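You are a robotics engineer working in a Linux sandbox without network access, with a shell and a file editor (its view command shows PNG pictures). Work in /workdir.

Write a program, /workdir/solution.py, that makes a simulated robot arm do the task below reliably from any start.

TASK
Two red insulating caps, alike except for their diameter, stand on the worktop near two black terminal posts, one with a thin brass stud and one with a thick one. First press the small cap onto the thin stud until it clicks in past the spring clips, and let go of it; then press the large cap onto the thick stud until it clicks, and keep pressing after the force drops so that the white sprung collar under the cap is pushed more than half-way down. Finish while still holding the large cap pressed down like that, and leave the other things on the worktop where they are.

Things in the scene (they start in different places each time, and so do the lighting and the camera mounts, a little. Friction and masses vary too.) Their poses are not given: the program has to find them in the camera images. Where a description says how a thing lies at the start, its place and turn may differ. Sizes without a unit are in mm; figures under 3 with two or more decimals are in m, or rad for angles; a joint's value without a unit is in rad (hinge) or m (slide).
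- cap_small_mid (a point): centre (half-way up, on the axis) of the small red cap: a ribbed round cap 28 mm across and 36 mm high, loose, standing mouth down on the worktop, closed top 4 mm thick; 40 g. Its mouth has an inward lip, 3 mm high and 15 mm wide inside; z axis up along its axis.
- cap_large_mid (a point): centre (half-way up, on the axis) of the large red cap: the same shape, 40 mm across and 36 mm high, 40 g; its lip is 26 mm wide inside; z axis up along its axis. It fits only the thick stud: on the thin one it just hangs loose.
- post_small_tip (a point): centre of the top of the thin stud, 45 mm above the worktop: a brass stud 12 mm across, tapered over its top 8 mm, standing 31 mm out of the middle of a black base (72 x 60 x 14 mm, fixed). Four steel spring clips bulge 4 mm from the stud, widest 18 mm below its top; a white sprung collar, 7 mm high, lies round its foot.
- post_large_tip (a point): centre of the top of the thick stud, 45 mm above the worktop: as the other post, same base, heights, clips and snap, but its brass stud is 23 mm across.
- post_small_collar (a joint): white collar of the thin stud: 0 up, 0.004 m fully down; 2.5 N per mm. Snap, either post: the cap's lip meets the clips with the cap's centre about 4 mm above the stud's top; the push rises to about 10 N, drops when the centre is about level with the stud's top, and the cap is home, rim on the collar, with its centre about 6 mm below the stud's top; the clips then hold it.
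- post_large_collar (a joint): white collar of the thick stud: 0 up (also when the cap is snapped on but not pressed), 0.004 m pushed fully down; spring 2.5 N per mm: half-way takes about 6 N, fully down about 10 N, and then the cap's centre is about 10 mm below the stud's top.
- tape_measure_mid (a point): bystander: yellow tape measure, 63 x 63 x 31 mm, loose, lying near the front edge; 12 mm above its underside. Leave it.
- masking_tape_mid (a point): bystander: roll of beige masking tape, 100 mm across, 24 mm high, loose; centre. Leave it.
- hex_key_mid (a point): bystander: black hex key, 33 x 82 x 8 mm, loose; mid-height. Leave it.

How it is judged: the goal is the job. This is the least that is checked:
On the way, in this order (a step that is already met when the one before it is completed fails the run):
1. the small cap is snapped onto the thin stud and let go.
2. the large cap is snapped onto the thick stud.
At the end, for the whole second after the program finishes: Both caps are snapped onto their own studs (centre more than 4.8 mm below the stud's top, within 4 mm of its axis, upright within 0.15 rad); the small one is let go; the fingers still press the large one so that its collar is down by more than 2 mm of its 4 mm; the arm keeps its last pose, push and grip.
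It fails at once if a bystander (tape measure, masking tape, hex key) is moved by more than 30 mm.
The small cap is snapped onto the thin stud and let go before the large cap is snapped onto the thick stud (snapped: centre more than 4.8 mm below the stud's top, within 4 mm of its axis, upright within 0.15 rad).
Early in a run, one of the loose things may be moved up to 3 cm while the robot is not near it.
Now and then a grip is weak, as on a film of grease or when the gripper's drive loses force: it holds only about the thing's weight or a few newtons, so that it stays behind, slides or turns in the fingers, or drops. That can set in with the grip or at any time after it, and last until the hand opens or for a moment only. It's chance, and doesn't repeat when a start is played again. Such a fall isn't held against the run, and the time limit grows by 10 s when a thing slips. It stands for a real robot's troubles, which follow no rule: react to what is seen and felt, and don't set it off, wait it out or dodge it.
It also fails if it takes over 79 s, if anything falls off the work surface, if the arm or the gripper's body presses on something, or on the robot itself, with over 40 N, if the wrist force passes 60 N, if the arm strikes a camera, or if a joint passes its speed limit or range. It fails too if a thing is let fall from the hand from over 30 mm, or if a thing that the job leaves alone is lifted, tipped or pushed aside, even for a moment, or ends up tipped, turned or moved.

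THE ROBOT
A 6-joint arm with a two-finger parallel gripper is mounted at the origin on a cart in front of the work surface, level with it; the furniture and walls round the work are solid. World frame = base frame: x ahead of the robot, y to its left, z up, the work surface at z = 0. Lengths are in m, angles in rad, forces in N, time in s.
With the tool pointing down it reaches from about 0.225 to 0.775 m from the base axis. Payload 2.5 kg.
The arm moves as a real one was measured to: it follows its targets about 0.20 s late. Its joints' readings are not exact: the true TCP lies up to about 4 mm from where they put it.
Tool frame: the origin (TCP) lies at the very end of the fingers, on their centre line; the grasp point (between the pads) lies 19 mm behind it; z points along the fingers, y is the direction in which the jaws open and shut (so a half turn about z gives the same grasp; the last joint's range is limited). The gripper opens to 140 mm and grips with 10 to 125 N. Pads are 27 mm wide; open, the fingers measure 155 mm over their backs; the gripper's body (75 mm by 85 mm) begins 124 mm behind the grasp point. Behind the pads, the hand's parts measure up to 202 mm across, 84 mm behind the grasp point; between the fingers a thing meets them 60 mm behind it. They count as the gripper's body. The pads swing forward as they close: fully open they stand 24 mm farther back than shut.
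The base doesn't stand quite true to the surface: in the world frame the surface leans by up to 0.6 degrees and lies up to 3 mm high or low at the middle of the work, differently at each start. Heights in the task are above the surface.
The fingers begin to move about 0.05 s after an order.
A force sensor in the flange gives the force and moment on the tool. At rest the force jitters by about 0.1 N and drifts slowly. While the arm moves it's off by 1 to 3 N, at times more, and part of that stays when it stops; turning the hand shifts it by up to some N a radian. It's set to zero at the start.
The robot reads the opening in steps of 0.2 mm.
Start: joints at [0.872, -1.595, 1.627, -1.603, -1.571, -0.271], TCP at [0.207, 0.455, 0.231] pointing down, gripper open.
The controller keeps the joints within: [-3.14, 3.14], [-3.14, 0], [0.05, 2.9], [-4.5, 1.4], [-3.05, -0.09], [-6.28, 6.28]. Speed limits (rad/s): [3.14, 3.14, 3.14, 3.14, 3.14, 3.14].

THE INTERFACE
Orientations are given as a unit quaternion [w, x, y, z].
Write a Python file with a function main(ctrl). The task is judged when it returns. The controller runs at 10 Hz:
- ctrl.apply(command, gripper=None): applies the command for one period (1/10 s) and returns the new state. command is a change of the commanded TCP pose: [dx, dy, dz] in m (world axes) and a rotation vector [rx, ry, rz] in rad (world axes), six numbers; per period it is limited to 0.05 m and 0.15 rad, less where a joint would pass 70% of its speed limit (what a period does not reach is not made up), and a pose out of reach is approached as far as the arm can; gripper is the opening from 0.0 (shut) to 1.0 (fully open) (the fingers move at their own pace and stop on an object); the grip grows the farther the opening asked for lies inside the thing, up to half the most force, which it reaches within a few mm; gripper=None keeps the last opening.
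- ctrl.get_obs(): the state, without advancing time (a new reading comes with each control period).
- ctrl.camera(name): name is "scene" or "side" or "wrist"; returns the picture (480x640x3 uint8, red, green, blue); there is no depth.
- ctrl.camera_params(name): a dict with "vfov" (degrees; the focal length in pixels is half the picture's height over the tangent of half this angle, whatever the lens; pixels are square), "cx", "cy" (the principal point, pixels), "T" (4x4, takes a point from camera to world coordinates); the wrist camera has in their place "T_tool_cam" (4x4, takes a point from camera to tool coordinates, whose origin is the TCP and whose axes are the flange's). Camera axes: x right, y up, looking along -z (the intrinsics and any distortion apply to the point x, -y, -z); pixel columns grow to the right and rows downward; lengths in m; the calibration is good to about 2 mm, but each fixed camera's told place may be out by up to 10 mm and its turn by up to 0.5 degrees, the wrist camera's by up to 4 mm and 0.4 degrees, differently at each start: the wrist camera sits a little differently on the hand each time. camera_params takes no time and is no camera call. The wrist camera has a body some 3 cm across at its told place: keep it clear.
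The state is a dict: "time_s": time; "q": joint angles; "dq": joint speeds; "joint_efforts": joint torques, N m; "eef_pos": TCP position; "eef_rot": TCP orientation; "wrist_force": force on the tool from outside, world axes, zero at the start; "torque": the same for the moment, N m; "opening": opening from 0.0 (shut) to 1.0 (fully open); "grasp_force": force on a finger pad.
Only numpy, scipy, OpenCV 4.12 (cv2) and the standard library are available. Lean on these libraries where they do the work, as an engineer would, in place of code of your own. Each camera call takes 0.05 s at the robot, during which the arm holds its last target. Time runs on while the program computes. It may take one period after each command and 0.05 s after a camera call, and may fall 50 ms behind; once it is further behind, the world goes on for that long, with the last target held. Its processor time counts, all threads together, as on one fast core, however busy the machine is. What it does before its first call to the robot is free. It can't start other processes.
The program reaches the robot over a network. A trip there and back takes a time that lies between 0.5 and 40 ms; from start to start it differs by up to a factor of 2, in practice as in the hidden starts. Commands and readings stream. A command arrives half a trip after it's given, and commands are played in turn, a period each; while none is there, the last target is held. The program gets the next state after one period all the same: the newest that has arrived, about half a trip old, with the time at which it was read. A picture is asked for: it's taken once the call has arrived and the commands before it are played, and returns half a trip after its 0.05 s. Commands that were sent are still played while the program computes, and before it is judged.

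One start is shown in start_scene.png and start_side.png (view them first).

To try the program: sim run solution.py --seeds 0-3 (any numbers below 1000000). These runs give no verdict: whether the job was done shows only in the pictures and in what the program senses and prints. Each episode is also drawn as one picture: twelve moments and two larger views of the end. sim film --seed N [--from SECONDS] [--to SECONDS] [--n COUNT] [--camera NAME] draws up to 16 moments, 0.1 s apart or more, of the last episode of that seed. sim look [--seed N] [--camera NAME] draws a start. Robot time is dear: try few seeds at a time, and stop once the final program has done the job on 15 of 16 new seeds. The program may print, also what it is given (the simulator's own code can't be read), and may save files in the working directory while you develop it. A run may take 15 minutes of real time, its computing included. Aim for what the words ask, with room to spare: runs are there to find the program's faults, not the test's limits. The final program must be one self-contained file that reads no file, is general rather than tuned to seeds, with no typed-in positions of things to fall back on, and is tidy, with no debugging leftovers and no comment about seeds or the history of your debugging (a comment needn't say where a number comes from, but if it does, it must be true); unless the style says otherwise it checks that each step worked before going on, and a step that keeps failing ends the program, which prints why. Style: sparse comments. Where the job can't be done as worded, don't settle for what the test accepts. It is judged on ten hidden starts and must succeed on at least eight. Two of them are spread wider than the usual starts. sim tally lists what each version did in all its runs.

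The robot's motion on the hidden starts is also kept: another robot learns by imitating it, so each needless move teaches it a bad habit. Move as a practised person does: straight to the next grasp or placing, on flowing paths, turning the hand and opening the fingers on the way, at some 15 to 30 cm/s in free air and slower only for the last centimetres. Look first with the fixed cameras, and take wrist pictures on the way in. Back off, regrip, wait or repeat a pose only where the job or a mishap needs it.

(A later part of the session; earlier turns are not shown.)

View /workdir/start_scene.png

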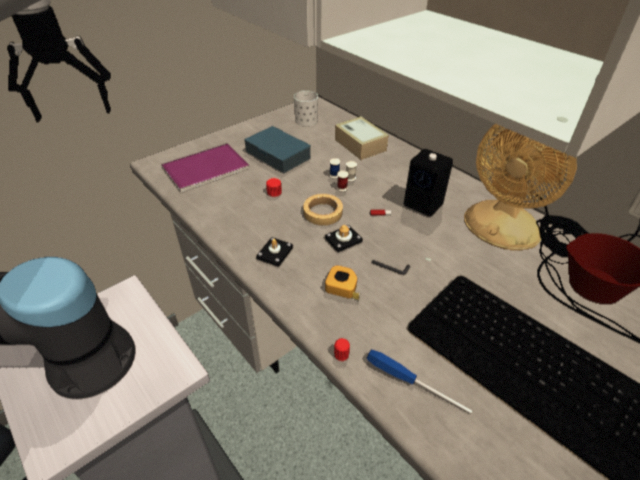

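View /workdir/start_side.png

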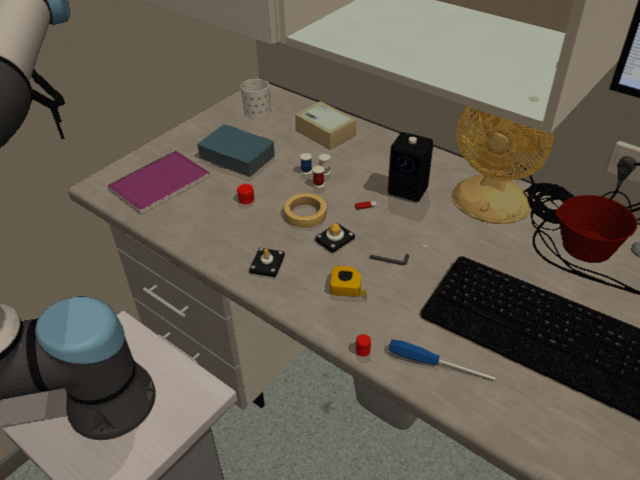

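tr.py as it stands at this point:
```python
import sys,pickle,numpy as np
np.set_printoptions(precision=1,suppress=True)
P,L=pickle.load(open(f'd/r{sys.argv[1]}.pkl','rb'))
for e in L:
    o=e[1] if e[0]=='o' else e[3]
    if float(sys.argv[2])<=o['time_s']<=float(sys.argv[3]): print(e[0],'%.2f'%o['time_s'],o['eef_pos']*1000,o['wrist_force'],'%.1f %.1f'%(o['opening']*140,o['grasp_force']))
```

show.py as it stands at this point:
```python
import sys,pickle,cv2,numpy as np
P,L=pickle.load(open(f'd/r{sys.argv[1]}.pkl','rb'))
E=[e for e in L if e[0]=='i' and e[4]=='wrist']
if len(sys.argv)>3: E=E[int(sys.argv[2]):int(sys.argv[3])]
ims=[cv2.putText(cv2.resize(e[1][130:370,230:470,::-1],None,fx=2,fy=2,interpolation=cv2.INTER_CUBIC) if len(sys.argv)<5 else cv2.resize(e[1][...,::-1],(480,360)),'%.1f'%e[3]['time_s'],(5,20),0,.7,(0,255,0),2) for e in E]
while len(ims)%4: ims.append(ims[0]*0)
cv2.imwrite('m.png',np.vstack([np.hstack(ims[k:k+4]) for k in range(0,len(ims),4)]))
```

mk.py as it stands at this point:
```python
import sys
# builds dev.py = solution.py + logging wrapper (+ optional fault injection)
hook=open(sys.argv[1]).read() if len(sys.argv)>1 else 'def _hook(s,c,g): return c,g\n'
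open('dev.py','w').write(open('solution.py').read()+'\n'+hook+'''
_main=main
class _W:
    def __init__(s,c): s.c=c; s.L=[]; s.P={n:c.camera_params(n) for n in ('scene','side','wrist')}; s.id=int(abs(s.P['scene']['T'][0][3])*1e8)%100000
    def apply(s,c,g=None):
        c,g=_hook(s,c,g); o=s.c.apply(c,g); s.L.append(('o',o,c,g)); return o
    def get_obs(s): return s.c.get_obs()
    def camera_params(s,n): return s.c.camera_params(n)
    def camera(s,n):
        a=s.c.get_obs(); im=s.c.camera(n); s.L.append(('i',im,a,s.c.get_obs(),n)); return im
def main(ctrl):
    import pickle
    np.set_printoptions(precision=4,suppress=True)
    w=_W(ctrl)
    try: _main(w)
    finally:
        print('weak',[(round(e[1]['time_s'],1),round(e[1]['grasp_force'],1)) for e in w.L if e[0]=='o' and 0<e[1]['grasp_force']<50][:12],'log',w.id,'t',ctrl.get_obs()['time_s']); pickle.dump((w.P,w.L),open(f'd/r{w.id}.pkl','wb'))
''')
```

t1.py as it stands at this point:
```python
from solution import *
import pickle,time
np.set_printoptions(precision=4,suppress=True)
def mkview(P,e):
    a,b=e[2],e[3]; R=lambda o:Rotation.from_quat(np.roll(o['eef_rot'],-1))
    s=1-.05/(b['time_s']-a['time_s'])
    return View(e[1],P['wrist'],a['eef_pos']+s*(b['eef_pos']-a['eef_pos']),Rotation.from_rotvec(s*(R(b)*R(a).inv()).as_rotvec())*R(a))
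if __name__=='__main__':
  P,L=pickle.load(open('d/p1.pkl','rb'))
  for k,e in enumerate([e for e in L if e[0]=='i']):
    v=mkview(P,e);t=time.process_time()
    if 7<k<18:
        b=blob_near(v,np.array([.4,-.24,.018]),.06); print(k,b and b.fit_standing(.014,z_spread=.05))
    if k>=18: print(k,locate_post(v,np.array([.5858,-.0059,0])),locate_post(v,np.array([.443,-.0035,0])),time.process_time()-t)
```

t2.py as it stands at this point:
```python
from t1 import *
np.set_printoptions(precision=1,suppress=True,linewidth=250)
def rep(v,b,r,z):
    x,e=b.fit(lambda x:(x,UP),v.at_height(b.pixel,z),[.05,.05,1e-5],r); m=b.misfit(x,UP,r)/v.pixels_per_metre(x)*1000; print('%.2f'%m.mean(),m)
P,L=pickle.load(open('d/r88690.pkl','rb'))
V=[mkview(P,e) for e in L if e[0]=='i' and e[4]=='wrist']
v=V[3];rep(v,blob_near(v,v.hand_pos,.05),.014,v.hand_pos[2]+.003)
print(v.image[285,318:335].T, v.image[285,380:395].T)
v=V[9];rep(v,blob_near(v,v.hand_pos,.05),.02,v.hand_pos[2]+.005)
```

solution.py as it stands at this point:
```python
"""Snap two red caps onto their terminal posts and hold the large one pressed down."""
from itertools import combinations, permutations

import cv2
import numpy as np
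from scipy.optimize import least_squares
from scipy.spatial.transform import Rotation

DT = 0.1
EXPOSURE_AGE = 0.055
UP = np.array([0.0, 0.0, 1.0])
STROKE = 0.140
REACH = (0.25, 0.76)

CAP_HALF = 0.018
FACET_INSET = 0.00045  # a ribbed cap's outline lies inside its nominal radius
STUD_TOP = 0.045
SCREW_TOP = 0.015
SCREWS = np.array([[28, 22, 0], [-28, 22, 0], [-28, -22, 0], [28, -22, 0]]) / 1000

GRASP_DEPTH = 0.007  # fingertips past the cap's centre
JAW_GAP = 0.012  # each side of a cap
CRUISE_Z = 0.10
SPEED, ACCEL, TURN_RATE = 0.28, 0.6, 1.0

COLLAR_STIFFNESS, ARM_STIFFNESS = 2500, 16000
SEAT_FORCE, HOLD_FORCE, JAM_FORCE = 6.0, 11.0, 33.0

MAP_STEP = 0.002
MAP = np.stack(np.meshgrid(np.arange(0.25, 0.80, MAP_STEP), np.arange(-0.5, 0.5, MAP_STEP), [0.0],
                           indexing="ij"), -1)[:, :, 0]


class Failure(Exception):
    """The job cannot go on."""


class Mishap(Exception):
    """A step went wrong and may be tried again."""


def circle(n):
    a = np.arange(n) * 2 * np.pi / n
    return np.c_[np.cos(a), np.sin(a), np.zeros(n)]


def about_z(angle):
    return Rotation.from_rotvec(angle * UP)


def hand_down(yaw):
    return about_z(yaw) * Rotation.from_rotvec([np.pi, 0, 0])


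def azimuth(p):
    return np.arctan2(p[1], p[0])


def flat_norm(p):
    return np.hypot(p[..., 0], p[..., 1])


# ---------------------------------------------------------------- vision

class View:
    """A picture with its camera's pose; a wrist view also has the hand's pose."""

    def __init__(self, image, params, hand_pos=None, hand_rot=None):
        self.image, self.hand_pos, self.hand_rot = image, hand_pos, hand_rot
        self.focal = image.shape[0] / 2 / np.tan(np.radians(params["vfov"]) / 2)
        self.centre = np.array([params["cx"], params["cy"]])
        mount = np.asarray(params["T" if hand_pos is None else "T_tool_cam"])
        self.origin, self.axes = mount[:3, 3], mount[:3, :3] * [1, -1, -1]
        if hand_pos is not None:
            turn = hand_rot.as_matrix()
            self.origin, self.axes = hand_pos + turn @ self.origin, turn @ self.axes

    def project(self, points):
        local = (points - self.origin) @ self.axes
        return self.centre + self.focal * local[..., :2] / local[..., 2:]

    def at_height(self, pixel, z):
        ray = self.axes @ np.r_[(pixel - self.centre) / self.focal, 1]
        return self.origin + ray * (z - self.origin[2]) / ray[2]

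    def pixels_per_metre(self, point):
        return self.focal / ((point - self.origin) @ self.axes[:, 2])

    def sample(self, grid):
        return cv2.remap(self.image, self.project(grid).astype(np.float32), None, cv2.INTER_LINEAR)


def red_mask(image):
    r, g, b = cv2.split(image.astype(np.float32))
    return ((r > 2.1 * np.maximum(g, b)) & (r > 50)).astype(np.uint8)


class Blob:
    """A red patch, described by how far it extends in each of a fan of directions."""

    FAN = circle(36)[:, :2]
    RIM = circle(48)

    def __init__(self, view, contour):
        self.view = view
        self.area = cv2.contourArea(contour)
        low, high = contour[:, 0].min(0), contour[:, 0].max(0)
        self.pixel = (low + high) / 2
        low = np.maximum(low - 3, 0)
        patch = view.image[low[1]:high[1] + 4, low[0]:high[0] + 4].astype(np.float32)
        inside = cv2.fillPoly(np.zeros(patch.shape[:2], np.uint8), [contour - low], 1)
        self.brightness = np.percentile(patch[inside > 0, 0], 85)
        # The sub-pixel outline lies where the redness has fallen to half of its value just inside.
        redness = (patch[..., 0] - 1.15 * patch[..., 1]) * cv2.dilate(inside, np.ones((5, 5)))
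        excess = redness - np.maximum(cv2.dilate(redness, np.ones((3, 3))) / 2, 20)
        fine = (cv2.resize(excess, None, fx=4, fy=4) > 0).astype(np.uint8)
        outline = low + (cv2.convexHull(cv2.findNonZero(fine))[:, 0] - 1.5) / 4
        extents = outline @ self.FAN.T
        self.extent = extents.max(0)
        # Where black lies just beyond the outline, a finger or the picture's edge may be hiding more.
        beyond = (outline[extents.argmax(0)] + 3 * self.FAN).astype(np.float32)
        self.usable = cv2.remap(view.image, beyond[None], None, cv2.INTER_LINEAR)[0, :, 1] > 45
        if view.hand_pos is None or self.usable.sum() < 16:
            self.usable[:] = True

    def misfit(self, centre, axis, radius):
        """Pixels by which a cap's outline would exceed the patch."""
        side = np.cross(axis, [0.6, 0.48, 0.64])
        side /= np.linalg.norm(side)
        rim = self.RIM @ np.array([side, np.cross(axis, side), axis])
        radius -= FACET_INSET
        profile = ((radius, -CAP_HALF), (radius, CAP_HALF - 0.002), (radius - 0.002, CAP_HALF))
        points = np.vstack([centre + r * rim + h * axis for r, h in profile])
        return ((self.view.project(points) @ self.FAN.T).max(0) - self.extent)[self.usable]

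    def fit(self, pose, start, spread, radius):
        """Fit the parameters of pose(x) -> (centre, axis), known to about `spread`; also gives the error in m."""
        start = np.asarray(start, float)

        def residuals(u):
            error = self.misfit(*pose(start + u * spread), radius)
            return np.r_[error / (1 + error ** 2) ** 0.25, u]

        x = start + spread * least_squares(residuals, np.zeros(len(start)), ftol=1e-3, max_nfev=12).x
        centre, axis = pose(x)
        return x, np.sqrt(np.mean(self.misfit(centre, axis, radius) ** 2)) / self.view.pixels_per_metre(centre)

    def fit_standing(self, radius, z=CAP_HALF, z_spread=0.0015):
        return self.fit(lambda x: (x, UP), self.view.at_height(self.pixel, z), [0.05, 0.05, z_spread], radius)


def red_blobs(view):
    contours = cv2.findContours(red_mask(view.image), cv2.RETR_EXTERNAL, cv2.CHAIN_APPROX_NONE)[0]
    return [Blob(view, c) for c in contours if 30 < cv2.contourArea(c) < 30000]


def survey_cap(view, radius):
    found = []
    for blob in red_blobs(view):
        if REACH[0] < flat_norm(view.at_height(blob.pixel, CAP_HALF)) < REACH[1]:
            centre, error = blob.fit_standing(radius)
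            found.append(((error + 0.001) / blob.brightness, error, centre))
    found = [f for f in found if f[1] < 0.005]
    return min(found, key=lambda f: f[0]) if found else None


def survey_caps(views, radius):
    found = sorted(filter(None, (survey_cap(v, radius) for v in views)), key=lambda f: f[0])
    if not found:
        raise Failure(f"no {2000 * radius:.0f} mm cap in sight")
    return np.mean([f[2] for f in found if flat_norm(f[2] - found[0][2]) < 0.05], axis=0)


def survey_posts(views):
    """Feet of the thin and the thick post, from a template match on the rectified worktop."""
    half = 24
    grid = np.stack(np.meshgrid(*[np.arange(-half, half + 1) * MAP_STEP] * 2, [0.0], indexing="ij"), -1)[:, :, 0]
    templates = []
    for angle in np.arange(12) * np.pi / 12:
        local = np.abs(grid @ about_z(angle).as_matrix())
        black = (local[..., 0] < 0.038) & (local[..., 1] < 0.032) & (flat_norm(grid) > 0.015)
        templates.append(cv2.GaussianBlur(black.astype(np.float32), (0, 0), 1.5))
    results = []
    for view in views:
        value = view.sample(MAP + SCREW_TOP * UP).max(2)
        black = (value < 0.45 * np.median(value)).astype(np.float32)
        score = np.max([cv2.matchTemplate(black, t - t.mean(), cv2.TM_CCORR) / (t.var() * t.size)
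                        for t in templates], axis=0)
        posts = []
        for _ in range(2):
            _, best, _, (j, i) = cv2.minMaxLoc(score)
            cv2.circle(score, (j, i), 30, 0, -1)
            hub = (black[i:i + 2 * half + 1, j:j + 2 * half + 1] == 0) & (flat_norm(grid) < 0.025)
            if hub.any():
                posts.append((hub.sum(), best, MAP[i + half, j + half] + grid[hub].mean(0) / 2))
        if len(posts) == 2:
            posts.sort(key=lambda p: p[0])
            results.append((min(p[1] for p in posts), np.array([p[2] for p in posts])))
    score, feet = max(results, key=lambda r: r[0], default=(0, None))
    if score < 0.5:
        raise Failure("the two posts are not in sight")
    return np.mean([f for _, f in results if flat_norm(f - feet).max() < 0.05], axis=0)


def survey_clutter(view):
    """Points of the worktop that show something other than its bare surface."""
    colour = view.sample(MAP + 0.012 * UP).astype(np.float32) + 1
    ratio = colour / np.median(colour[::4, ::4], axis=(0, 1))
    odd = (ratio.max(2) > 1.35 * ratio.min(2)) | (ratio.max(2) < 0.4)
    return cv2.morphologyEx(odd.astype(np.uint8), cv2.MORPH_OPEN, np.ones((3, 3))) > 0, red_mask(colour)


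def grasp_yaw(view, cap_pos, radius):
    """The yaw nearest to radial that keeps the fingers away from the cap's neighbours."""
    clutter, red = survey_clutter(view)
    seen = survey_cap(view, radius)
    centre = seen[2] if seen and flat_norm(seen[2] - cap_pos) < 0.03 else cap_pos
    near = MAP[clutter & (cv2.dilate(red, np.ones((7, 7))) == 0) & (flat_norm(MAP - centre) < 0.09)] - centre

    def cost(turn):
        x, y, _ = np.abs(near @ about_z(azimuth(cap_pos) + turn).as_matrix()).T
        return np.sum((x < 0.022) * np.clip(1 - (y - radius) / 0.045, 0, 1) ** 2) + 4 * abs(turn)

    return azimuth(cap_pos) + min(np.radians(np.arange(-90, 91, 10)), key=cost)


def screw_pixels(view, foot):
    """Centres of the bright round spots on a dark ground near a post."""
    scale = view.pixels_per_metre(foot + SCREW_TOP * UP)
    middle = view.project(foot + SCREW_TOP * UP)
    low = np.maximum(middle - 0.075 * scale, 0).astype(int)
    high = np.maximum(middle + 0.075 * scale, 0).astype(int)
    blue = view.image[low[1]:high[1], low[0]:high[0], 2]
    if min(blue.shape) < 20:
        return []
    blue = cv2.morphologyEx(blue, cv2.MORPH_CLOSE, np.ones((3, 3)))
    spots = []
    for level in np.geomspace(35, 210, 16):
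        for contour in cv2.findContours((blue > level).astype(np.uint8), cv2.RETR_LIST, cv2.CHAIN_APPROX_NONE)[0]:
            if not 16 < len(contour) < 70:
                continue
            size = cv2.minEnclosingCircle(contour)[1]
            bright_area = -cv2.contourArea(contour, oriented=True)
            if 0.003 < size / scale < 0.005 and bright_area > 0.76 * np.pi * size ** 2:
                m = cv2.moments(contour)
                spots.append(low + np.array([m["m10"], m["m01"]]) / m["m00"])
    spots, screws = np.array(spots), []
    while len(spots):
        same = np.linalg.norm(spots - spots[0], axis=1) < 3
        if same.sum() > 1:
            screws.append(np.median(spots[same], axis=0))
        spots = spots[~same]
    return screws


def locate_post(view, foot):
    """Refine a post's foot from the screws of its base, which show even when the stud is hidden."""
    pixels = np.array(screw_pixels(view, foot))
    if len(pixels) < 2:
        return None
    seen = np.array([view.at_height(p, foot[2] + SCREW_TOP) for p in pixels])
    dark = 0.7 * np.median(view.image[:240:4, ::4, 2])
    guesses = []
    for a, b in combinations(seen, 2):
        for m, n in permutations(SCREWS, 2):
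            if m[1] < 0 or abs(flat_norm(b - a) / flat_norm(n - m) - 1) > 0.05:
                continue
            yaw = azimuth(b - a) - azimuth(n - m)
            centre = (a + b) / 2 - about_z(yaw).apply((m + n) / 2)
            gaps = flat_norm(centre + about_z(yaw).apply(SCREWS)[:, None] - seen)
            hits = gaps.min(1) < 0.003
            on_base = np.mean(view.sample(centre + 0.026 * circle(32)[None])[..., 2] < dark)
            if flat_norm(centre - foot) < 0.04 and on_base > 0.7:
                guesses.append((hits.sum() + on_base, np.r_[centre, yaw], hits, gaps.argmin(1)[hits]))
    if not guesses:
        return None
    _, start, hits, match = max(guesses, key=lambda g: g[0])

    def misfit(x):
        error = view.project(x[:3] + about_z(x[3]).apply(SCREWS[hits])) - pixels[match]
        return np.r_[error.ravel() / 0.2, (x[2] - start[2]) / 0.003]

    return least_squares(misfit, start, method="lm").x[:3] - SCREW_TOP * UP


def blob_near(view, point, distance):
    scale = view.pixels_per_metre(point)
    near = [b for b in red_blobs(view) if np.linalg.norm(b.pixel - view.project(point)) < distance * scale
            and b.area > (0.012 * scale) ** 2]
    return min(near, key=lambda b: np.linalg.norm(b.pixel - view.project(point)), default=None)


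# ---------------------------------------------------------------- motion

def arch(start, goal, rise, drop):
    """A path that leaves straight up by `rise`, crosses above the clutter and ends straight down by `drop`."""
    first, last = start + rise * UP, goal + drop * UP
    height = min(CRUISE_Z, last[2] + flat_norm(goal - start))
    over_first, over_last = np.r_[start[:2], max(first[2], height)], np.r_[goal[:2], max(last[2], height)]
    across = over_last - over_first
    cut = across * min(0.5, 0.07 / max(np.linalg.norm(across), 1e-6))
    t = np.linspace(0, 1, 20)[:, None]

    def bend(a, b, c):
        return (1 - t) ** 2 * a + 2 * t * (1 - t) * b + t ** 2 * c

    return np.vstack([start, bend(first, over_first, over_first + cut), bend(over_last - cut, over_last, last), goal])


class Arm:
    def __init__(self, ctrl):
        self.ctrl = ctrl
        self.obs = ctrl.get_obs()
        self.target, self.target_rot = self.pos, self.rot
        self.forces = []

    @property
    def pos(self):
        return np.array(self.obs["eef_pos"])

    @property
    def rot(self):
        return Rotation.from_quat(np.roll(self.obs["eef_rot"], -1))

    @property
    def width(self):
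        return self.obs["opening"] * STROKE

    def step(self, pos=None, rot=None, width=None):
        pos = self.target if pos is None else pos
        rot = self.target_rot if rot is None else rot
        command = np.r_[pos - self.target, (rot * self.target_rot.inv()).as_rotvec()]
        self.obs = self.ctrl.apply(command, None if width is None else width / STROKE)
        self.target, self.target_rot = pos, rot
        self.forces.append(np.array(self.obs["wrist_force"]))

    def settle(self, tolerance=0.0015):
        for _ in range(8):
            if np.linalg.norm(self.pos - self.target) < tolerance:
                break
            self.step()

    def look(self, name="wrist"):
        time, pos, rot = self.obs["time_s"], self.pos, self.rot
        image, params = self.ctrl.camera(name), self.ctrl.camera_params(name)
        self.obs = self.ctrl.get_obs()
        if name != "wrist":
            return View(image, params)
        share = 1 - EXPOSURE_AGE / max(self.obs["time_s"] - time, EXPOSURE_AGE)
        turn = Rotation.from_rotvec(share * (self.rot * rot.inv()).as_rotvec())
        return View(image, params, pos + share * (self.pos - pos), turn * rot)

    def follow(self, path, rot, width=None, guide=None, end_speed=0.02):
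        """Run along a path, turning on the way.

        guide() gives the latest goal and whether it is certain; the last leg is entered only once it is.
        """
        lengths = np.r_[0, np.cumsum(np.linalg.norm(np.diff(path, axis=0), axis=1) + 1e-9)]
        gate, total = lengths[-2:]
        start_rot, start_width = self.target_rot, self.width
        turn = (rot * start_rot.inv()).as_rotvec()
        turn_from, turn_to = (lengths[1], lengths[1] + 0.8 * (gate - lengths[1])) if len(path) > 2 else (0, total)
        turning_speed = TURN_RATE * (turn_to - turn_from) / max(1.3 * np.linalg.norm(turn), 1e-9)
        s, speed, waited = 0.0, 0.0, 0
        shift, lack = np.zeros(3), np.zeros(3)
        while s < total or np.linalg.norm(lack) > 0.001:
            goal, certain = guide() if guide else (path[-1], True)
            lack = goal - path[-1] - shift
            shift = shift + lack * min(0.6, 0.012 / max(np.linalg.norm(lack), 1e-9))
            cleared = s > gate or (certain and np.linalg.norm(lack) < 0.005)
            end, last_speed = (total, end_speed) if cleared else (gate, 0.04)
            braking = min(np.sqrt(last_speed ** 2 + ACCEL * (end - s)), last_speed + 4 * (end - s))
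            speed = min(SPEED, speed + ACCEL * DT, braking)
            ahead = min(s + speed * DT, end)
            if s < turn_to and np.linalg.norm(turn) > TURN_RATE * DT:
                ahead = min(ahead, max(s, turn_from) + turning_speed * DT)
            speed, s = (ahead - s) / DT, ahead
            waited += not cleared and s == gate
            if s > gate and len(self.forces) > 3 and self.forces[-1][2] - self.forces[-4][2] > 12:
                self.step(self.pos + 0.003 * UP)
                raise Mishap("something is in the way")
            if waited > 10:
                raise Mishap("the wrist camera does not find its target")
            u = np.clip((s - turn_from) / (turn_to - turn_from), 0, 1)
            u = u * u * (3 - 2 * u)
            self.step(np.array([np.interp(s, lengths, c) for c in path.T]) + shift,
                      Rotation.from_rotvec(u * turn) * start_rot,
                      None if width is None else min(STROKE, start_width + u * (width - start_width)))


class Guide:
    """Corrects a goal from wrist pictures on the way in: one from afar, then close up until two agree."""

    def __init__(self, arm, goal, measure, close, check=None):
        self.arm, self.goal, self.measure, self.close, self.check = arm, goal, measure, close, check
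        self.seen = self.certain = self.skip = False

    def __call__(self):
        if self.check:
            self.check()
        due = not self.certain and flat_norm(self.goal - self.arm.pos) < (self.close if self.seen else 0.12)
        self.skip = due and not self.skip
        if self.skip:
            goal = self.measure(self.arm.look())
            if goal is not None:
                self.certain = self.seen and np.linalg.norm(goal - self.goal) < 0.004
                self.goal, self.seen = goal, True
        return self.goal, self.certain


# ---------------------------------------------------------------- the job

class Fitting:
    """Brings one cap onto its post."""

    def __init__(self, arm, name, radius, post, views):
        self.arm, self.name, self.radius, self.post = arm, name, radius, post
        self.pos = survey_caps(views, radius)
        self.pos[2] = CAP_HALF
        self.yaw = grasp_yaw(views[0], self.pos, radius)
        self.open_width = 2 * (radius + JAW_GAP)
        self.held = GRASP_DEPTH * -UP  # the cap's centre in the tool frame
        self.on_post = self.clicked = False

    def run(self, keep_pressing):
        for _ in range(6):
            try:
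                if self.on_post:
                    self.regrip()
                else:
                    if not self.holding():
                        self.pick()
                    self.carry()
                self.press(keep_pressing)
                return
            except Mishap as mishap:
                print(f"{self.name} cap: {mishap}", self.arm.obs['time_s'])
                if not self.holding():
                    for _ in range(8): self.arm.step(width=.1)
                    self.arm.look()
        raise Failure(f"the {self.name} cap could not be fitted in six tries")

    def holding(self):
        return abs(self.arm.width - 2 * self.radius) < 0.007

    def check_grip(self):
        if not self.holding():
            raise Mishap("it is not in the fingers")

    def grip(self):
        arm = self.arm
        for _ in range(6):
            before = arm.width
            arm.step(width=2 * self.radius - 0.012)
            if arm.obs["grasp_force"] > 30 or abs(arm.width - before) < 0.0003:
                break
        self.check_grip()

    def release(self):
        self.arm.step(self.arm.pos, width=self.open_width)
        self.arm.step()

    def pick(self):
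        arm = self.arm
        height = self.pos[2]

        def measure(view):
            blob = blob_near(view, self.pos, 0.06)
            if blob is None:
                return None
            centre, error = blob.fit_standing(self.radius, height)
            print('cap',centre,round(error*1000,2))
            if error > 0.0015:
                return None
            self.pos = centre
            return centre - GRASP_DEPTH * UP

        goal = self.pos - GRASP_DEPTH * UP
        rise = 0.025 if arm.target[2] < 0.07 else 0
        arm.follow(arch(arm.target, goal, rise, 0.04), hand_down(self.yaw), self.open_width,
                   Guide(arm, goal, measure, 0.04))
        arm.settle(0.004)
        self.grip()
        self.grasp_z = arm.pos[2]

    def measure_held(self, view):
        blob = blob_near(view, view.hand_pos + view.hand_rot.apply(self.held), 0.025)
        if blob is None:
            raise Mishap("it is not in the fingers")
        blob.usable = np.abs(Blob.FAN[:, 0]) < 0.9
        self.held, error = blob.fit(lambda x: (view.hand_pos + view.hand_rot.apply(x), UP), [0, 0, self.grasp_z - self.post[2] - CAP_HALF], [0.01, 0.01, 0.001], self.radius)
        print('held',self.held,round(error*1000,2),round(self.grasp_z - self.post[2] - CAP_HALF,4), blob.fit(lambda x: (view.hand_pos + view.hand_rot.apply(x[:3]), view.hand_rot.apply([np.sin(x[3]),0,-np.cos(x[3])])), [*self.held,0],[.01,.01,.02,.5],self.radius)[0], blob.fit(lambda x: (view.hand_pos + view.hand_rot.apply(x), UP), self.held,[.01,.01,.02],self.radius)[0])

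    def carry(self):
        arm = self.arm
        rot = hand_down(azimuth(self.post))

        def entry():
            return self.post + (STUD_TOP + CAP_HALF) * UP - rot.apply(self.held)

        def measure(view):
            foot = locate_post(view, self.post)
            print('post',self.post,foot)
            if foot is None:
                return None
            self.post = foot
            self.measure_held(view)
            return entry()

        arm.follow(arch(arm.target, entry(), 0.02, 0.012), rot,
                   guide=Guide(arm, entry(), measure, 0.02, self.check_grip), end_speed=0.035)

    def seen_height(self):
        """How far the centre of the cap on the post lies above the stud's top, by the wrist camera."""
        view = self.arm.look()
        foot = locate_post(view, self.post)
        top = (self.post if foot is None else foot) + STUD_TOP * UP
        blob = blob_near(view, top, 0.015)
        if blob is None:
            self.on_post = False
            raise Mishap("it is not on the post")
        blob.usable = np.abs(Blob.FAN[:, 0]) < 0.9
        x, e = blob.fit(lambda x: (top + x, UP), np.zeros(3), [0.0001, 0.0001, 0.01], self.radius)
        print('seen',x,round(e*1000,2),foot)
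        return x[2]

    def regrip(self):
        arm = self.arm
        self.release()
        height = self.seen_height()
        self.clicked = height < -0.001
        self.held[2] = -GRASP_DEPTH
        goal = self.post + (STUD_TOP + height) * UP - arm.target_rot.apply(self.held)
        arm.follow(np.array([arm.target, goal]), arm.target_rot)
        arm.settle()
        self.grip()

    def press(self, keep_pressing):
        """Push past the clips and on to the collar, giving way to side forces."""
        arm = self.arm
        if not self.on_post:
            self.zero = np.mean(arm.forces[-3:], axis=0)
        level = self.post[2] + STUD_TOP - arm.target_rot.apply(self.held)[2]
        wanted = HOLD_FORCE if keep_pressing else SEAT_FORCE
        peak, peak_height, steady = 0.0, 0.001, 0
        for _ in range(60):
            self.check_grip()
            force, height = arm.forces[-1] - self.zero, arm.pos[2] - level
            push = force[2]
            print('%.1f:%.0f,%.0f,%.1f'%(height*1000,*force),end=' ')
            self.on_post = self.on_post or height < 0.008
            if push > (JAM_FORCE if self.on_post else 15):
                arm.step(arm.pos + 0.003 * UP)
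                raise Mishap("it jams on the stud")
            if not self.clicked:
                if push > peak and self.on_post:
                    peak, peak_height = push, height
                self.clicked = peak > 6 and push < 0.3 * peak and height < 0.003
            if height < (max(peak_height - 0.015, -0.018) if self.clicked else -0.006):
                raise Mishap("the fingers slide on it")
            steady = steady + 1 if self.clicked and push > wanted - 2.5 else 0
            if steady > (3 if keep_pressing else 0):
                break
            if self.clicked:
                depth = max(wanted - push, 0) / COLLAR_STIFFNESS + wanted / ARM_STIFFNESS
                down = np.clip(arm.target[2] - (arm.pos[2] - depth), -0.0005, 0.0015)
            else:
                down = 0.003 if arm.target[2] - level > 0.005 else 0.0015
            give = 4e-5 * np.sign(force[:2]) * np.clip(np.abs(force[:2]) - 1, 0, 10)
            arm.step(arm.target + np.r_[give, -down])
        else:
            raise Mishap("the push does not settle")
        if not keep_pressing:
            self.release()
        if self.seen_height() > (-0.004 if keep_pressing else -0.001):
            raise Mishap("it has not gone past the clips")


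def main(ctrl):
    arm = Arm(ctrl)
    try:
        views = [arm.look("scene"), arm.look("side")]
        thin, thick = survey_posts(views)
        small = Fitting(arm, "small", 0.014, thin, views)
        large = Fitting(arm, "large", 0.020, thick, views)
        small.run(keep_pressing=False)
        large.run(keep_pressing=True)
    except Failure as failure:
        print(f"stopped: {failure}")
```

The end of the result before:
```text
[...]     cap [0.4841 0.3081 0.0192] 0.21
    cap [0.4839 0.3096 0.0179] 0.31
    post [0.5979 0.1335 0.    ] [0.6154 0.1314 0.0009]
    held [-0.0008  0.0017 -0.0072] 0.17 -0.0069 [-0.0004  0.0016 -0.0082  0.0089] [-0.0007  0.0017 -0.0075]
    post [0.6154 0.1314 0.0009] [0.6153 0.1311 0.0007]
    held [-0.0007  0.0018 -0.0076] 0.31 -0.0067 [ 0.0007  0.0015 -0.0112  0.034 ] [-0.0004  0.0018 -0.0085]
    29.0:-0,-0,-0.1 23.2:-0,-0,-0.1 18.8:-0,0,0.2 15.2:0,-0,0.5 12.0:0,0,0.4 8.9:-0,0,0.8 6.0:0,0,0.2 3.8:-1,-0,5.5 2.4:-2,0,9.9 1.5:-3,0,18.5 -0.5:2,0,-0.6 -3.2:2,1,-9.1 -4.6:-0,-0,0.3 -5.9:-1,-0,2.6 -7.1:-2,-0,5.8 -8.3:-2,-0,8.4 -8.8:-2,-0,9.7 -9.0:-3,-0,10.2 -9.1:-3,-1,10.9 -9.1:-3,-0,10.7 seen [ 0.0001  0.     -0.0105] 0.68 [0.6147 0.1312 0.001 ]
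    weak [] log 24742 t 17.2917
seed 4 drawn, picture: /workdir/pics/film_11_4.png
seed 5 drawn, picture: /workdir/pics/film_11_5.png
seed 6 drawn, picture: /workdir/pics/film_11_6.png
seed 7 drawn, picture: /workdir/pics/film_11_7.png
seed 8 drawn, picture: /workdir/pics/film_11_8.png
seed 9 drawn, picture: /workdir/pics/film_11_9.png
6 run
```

```bash
cd /workdir; python3 tr.py 67488 11.9 12.6; python3 show.py 24742 0 4 f; cp m.png m2.png; cat > h1.py <<'E'
def _hook(s,c,g):
    o=s.c.get_obs()
    s.n=getattr(s,'n',0)+(o['grasp_force']>30 and (o['opening']>.22)==bool(s.id%2))
    if s.n==11: g=.4; s.n+=1
    return c,g
E
python3 mk.py h1.py; sed -i 's/for _ in range(6):\r\?$/for _ in range(6):/; s/^                    self.arm.look()$/                    self.arm.look(); [self.arm.step() for _ in range(5)]; self.arm.look(); raise Failure("x")/' dev.py; sim run dev.py --seeds 5-8 | grep -E "seed|log|cap:"
```

```bash
cd /workdir; python3 -c "
import pickle,cv2,numpy as np
r=[]
for i in (19945,31837,87673,28738):
    P,L=pickle.load(open(f'd/r{i}.pkl','rb'));r.append(np.vstack([cv2.resize(e[1][...,::-1],(480,360)) for e in L if e[0]=='i'][-2:]))
cv2.imwrite('m.png',np.vstack([cv2.imread('m2.png'),np.hstack(r)]))"
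```

View /workdir/m.png

```text
o 11.95 [461.4 157.9  99.2] [-0.8  3.8  0.8] 37.2 61.4
o 12.05 [468.  131.   99.7] [-0.6  3.8 -0.3] 37.2 61.4
o 12.15 [474.5 103.9  99.9] [-0.6  4.4  0. ] 39.2 18.9
o 12.25 [481.1  76.8 100. ] [ 0.6  6.1 -1. ] 39.8 3.9
o 12.35 [487.6  49.7 100. ] [1.  5.2 0.3] 36.6 66.8
o 12.45 [494.2  22.5 100. ] [ 0.4  5.3 -0.6] 36.6 66.8
o 12.55 [500.7  -4.6 100. ] [ 1.   5.2 -0.8] 36.6 66.8
seed 5: ran (15.22 s, 0.27 s of it while the program computed)
    28.0:1,-0,0.2 22.7:-0,-1,0.2 18.7:0,-0,0.3 15.2:0,-0,0.3 12.0:0,-0,-0.3 9.0:-0,-0,-0.2 6.0:0,0,0.1 3.6:-0,1,1.4 1.8:-0,2,5.2 0.6:-2,2,11.8 -0.5:-3,2,8.2 -2.9:1,2,0.6 -4.8:3,1,-5.6 -6.2:0,-0,0.4 -7.4:-0,-0,3.7 -8.7:-1,-0,6.1 -9.6:0,-0,1.4 large cap: it is not in the fingers 12.4833
    weak [(9.4, 8.3), (9.6, 7.0), (9.7, 7.0), (9.8, 7.0), (9.8, 7.0), (9.9, 7.0), (10.1, 7.0), (10.2, 7.0), (10.3, 7.0), (10.4, 7.0), (10.5, 7.0), (10.7, 7.0)] log 19945 t 13.9167
seed 6: ran (14.06 s, 0.23 s of it while the program computed)
    large cap: it is not in the fingers 11.3167
    weak [] log 31837 t 12.75
seed 7: ran (13.23 s, 0.24 s of it while the program computed)
    large cap: it is not in the fingers 10.4917
    weak [(3.8, 26.2), (3.9, 3.9)] log 87673 t 11.925
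seed 8: ran (7.01 s, 0.24 s of it while the program computed)
    small cap: it is not in the fingers 4.2667
    weak [] log 28738 t 5.7
seed 5 drawn, picture: /workdir/pics/film_15_5.png
seed 6 drawn, picture: /workdir/pics/film_15_6.png
seed 7 drawn, picture: /workdir/pics/film_15_7.png
seed 8 drawn, picture: /workdir/pics/film_15_8.png
```

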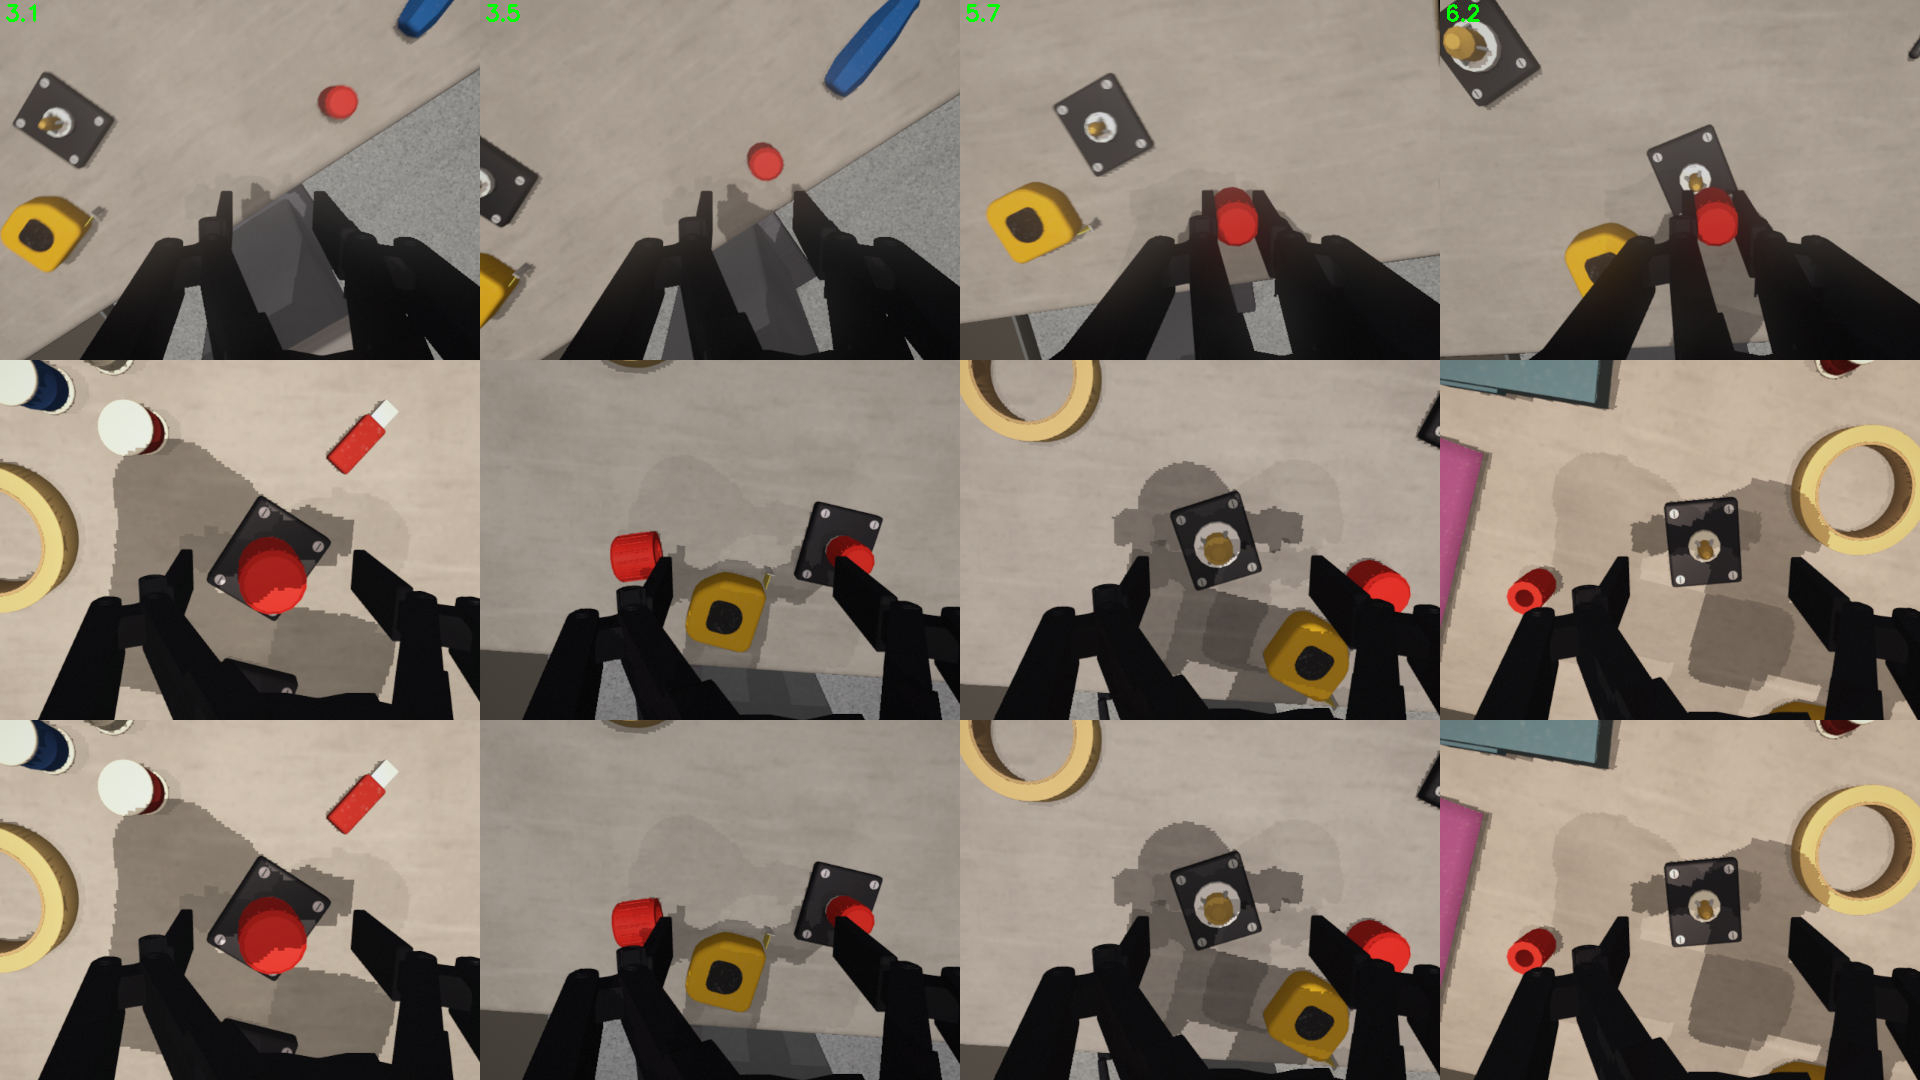

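```bash
cd /workdir; python3 tr.py 19945 9.2 12.6 | awk 'NR<6||NR>18'; python3 tr.py 87673 3.6 4.2; cat > t2.py <<'E'
from t1 import *
np.set_printoptions(precision=1,suppress=True,linewidth=250)
def W(i):
    P,L=pickle.load(open(f'd/r{i}.pkl','rb')); return [mkview(P,e) for e in L if e[0]=='i' and e[4]=='wrist']
out=[]
for v,p in ((W(24742)[0],(451,135)),(W(24742)[1],(380,215)),(W(31837)[-2],(208,262)),(W(28738)[-1],(122,308))):
    b=min(red_blobs(v),key=lambda b:np.linalg.norm(b.pixel-p)); u,w=b.pixel.astype(int)
    x,e=b.fit_standing(.014); print(x*1000,b.misfit(x,UP,.014),v.image[w,u],v.image[w-30,u])
    out.append(cv2.resize(v.image[w-48:w+48,u-48:u+48,::-1],None,fx=5,fy=5,interpolation=cv2.INTER_CUBIC))
cv2.imwrite('m.png',np.hstack(out))
# shelf edge
o,P,I=pickle.load(open('d/s1980.pkl','rb'))
v=View(I['scene'],P['scene'])
for z in (.3,.35,.4,.45): print(z,v.at_height(np.array([318,50]),z)*1000,v.at_height(np.array([572,155]),z)*1000)
E
python3 t2.py
```

View /workdir/m.png

```text
o 9.25 [ 555.4 -130.5   11.8] [ 4.5 -1.7  5.3] 37.2 61.6
o 9.35 [ 554.9 -130.3   13.4] [ 4.7 -1.5 -0.8] 37.0 59.1
o 9.45 [ 554.9 -130.2   20. ] [ 4.  -1.6 -1.8] 39.6 8.3
o 9.55 [ 555.3 -129.8   32.1] [ 4.  -2.  -1.8] 39.6 7.0
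o 9.65 [ 557.  -127.    49.4] [ 4.3 -3.  -0.4] 39.6 7.0
o 10.98 [633.5  15.1  58.8] [ 3.7 -0.7 -0.1] 39.6 7.0
o 11.08 [633.6  15.3  55.4] [ 4.2 -0.7 -0. ] 39.6 7.0
o 11.18 [633.6  15.4  52.2] [ 4.  -1.  -0.7] 39.6 7.0
o 11.28 [633.6  15.3  49.2] [ 3.5 -0.7 -0.6] 39.6 7.0
o 11.38 [633.6  15.4  46.2] [ 3.9 -0.4 -0.2] 39.6 7.0
o 11.48 [633.6  15.6  43.8] [3.6 0.7 1. ] 39.6 7.0
o 11.58 [633.7  15.7  42. ] [3.3 1.3 4.8] 36.8 66.2
o 11.68 [633.9  15.7  40.8] [ 1.6  1.4 11.4] 36.8 66.8
o 11.78 [634.1  15.7  39.7] [0.3 1.5 7.9] 36.8 66.6
o 11.88 [633.7  15.8  37.3] [4.4 1.  0.3] 36.8 66.0
o 11.98 [633.5  15.7  35.4] [ 6.8  0.2 -6. ] 36.8 65.4
o 12.08 [633.4  15.5  34. ] [ 3.9 -0.7  0.1] 36.8 65.9
o 12.18 [633.5  15.5  32.7] [ 3.2 -1.   3.3] 36.8 66.2
o 12.28 [633.7  15.5  31.5] [ 2.3 -0.8  5.8] 36.8 66.5
o 12.38 [633.8  15.5  30.5] [ 3.9 -1.   1. ] 42.8 0.0
o 12.48 [633.5  15.5  29.4] [ 3.8 -0.9  0.1] 55.9 0.0
o 12.58 [633.5  15.5  28.5] [ 3.6 -1.1  0.3] 61.9 0.0
o 3.69 [411.3 103.7  34.2] [ 0.  -2.7 -1.4] 24.9 61.0
o 3.79 [413.8 100.9  51.4] [-0.7 -1.6 -0.7] 26.7 26.2
o 3.89 [420.4  92.6  70.5] [-1.  -1.9  1.4] 27.9 3.9
o 3.99 [431.4  78.   85.6] [ 0.6 -2.3  0.4] 24.5 65.8
o 4.09 [445.4  59.1  94.3] [-0.9 -2.7 -0.7] 24.5 65.9
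o 4.19 [460.8  38.   98. ] [-0.5 -4.  -0.2] 24.5 65.9
[ 375.5 -253.7   16.8] [ 0.6  0.7  0.8  0.7  0.7  0.3  0.  -0.3 -0.9 -1.  -1.7 -1.3  0.3  0.9  2.   3.2  3.9  4.7  5.8  5.2  4.4  2.8  1.7  0.3 -0.4 -0.6 -0.5 -0.8 -0.6  0.   0.1  0.2  0.6  0.5  0.5  0.8] [211  73  64] [169 157 145]
[ 374.5 -251.3   16.7] [ 0.2  0.5  0.5  0.5  0.9  0.6  0.6  0.7  0.3  0.6  0.4  0.2  0.2 -0.2 -0.6 -0.7 -0.9 -0.4  0.2  0.9  1.   1.6  2.8  2.7  2.8  2.5  2.1  2.3  0.8 -0.2 -0.6 -0.3 -1.  -0.4 -0.1  0.1] [206  72  64] [167 154 142]
[442.  187.1  20.2] [-16.1 -18.  -18.7 -14.4 -14.6 -14.2 -12.8 -10.5  -7.8  -5.3  -2.3  -0.1   0.7  -0.2  -1.6  -2.7  -4.1  -5.3  -2.8  -0.    2.7   0.3  -4.   -7.6 -10.4 -12.3 -13.7 -14.2 -13.8 -13.7] [199  48  40] [146  31  25]
[477.1 289.   19.5] [-0.1 -0.6 -0.5 -0.5 -0.8 -0.5 -0.2 -0.2 -0.2  0.1 -0.1 -0.  -0.2 -0.5 -0.3 -0.1 -0.3 -0.1 -0.8 -0.4 -0.2 -0.  -0.   0.  -0.2 -0.1  0.1 -0.2  0.2 -0.5 -0.6] [227  61  46] [185 166 147]
0.3 [834.  313.6 300. ] [ 828.3 -382.8  300. ]
0.35 [742.4 207.  350. ] [ 737.4 -408.7  350. ]
0.4 [650.8 100.4 400. ] [ 646.4 -434.7  400. ]
0.45 [559.2  -6.2 450. ] [ 555.5 -460.6  450. ]
```

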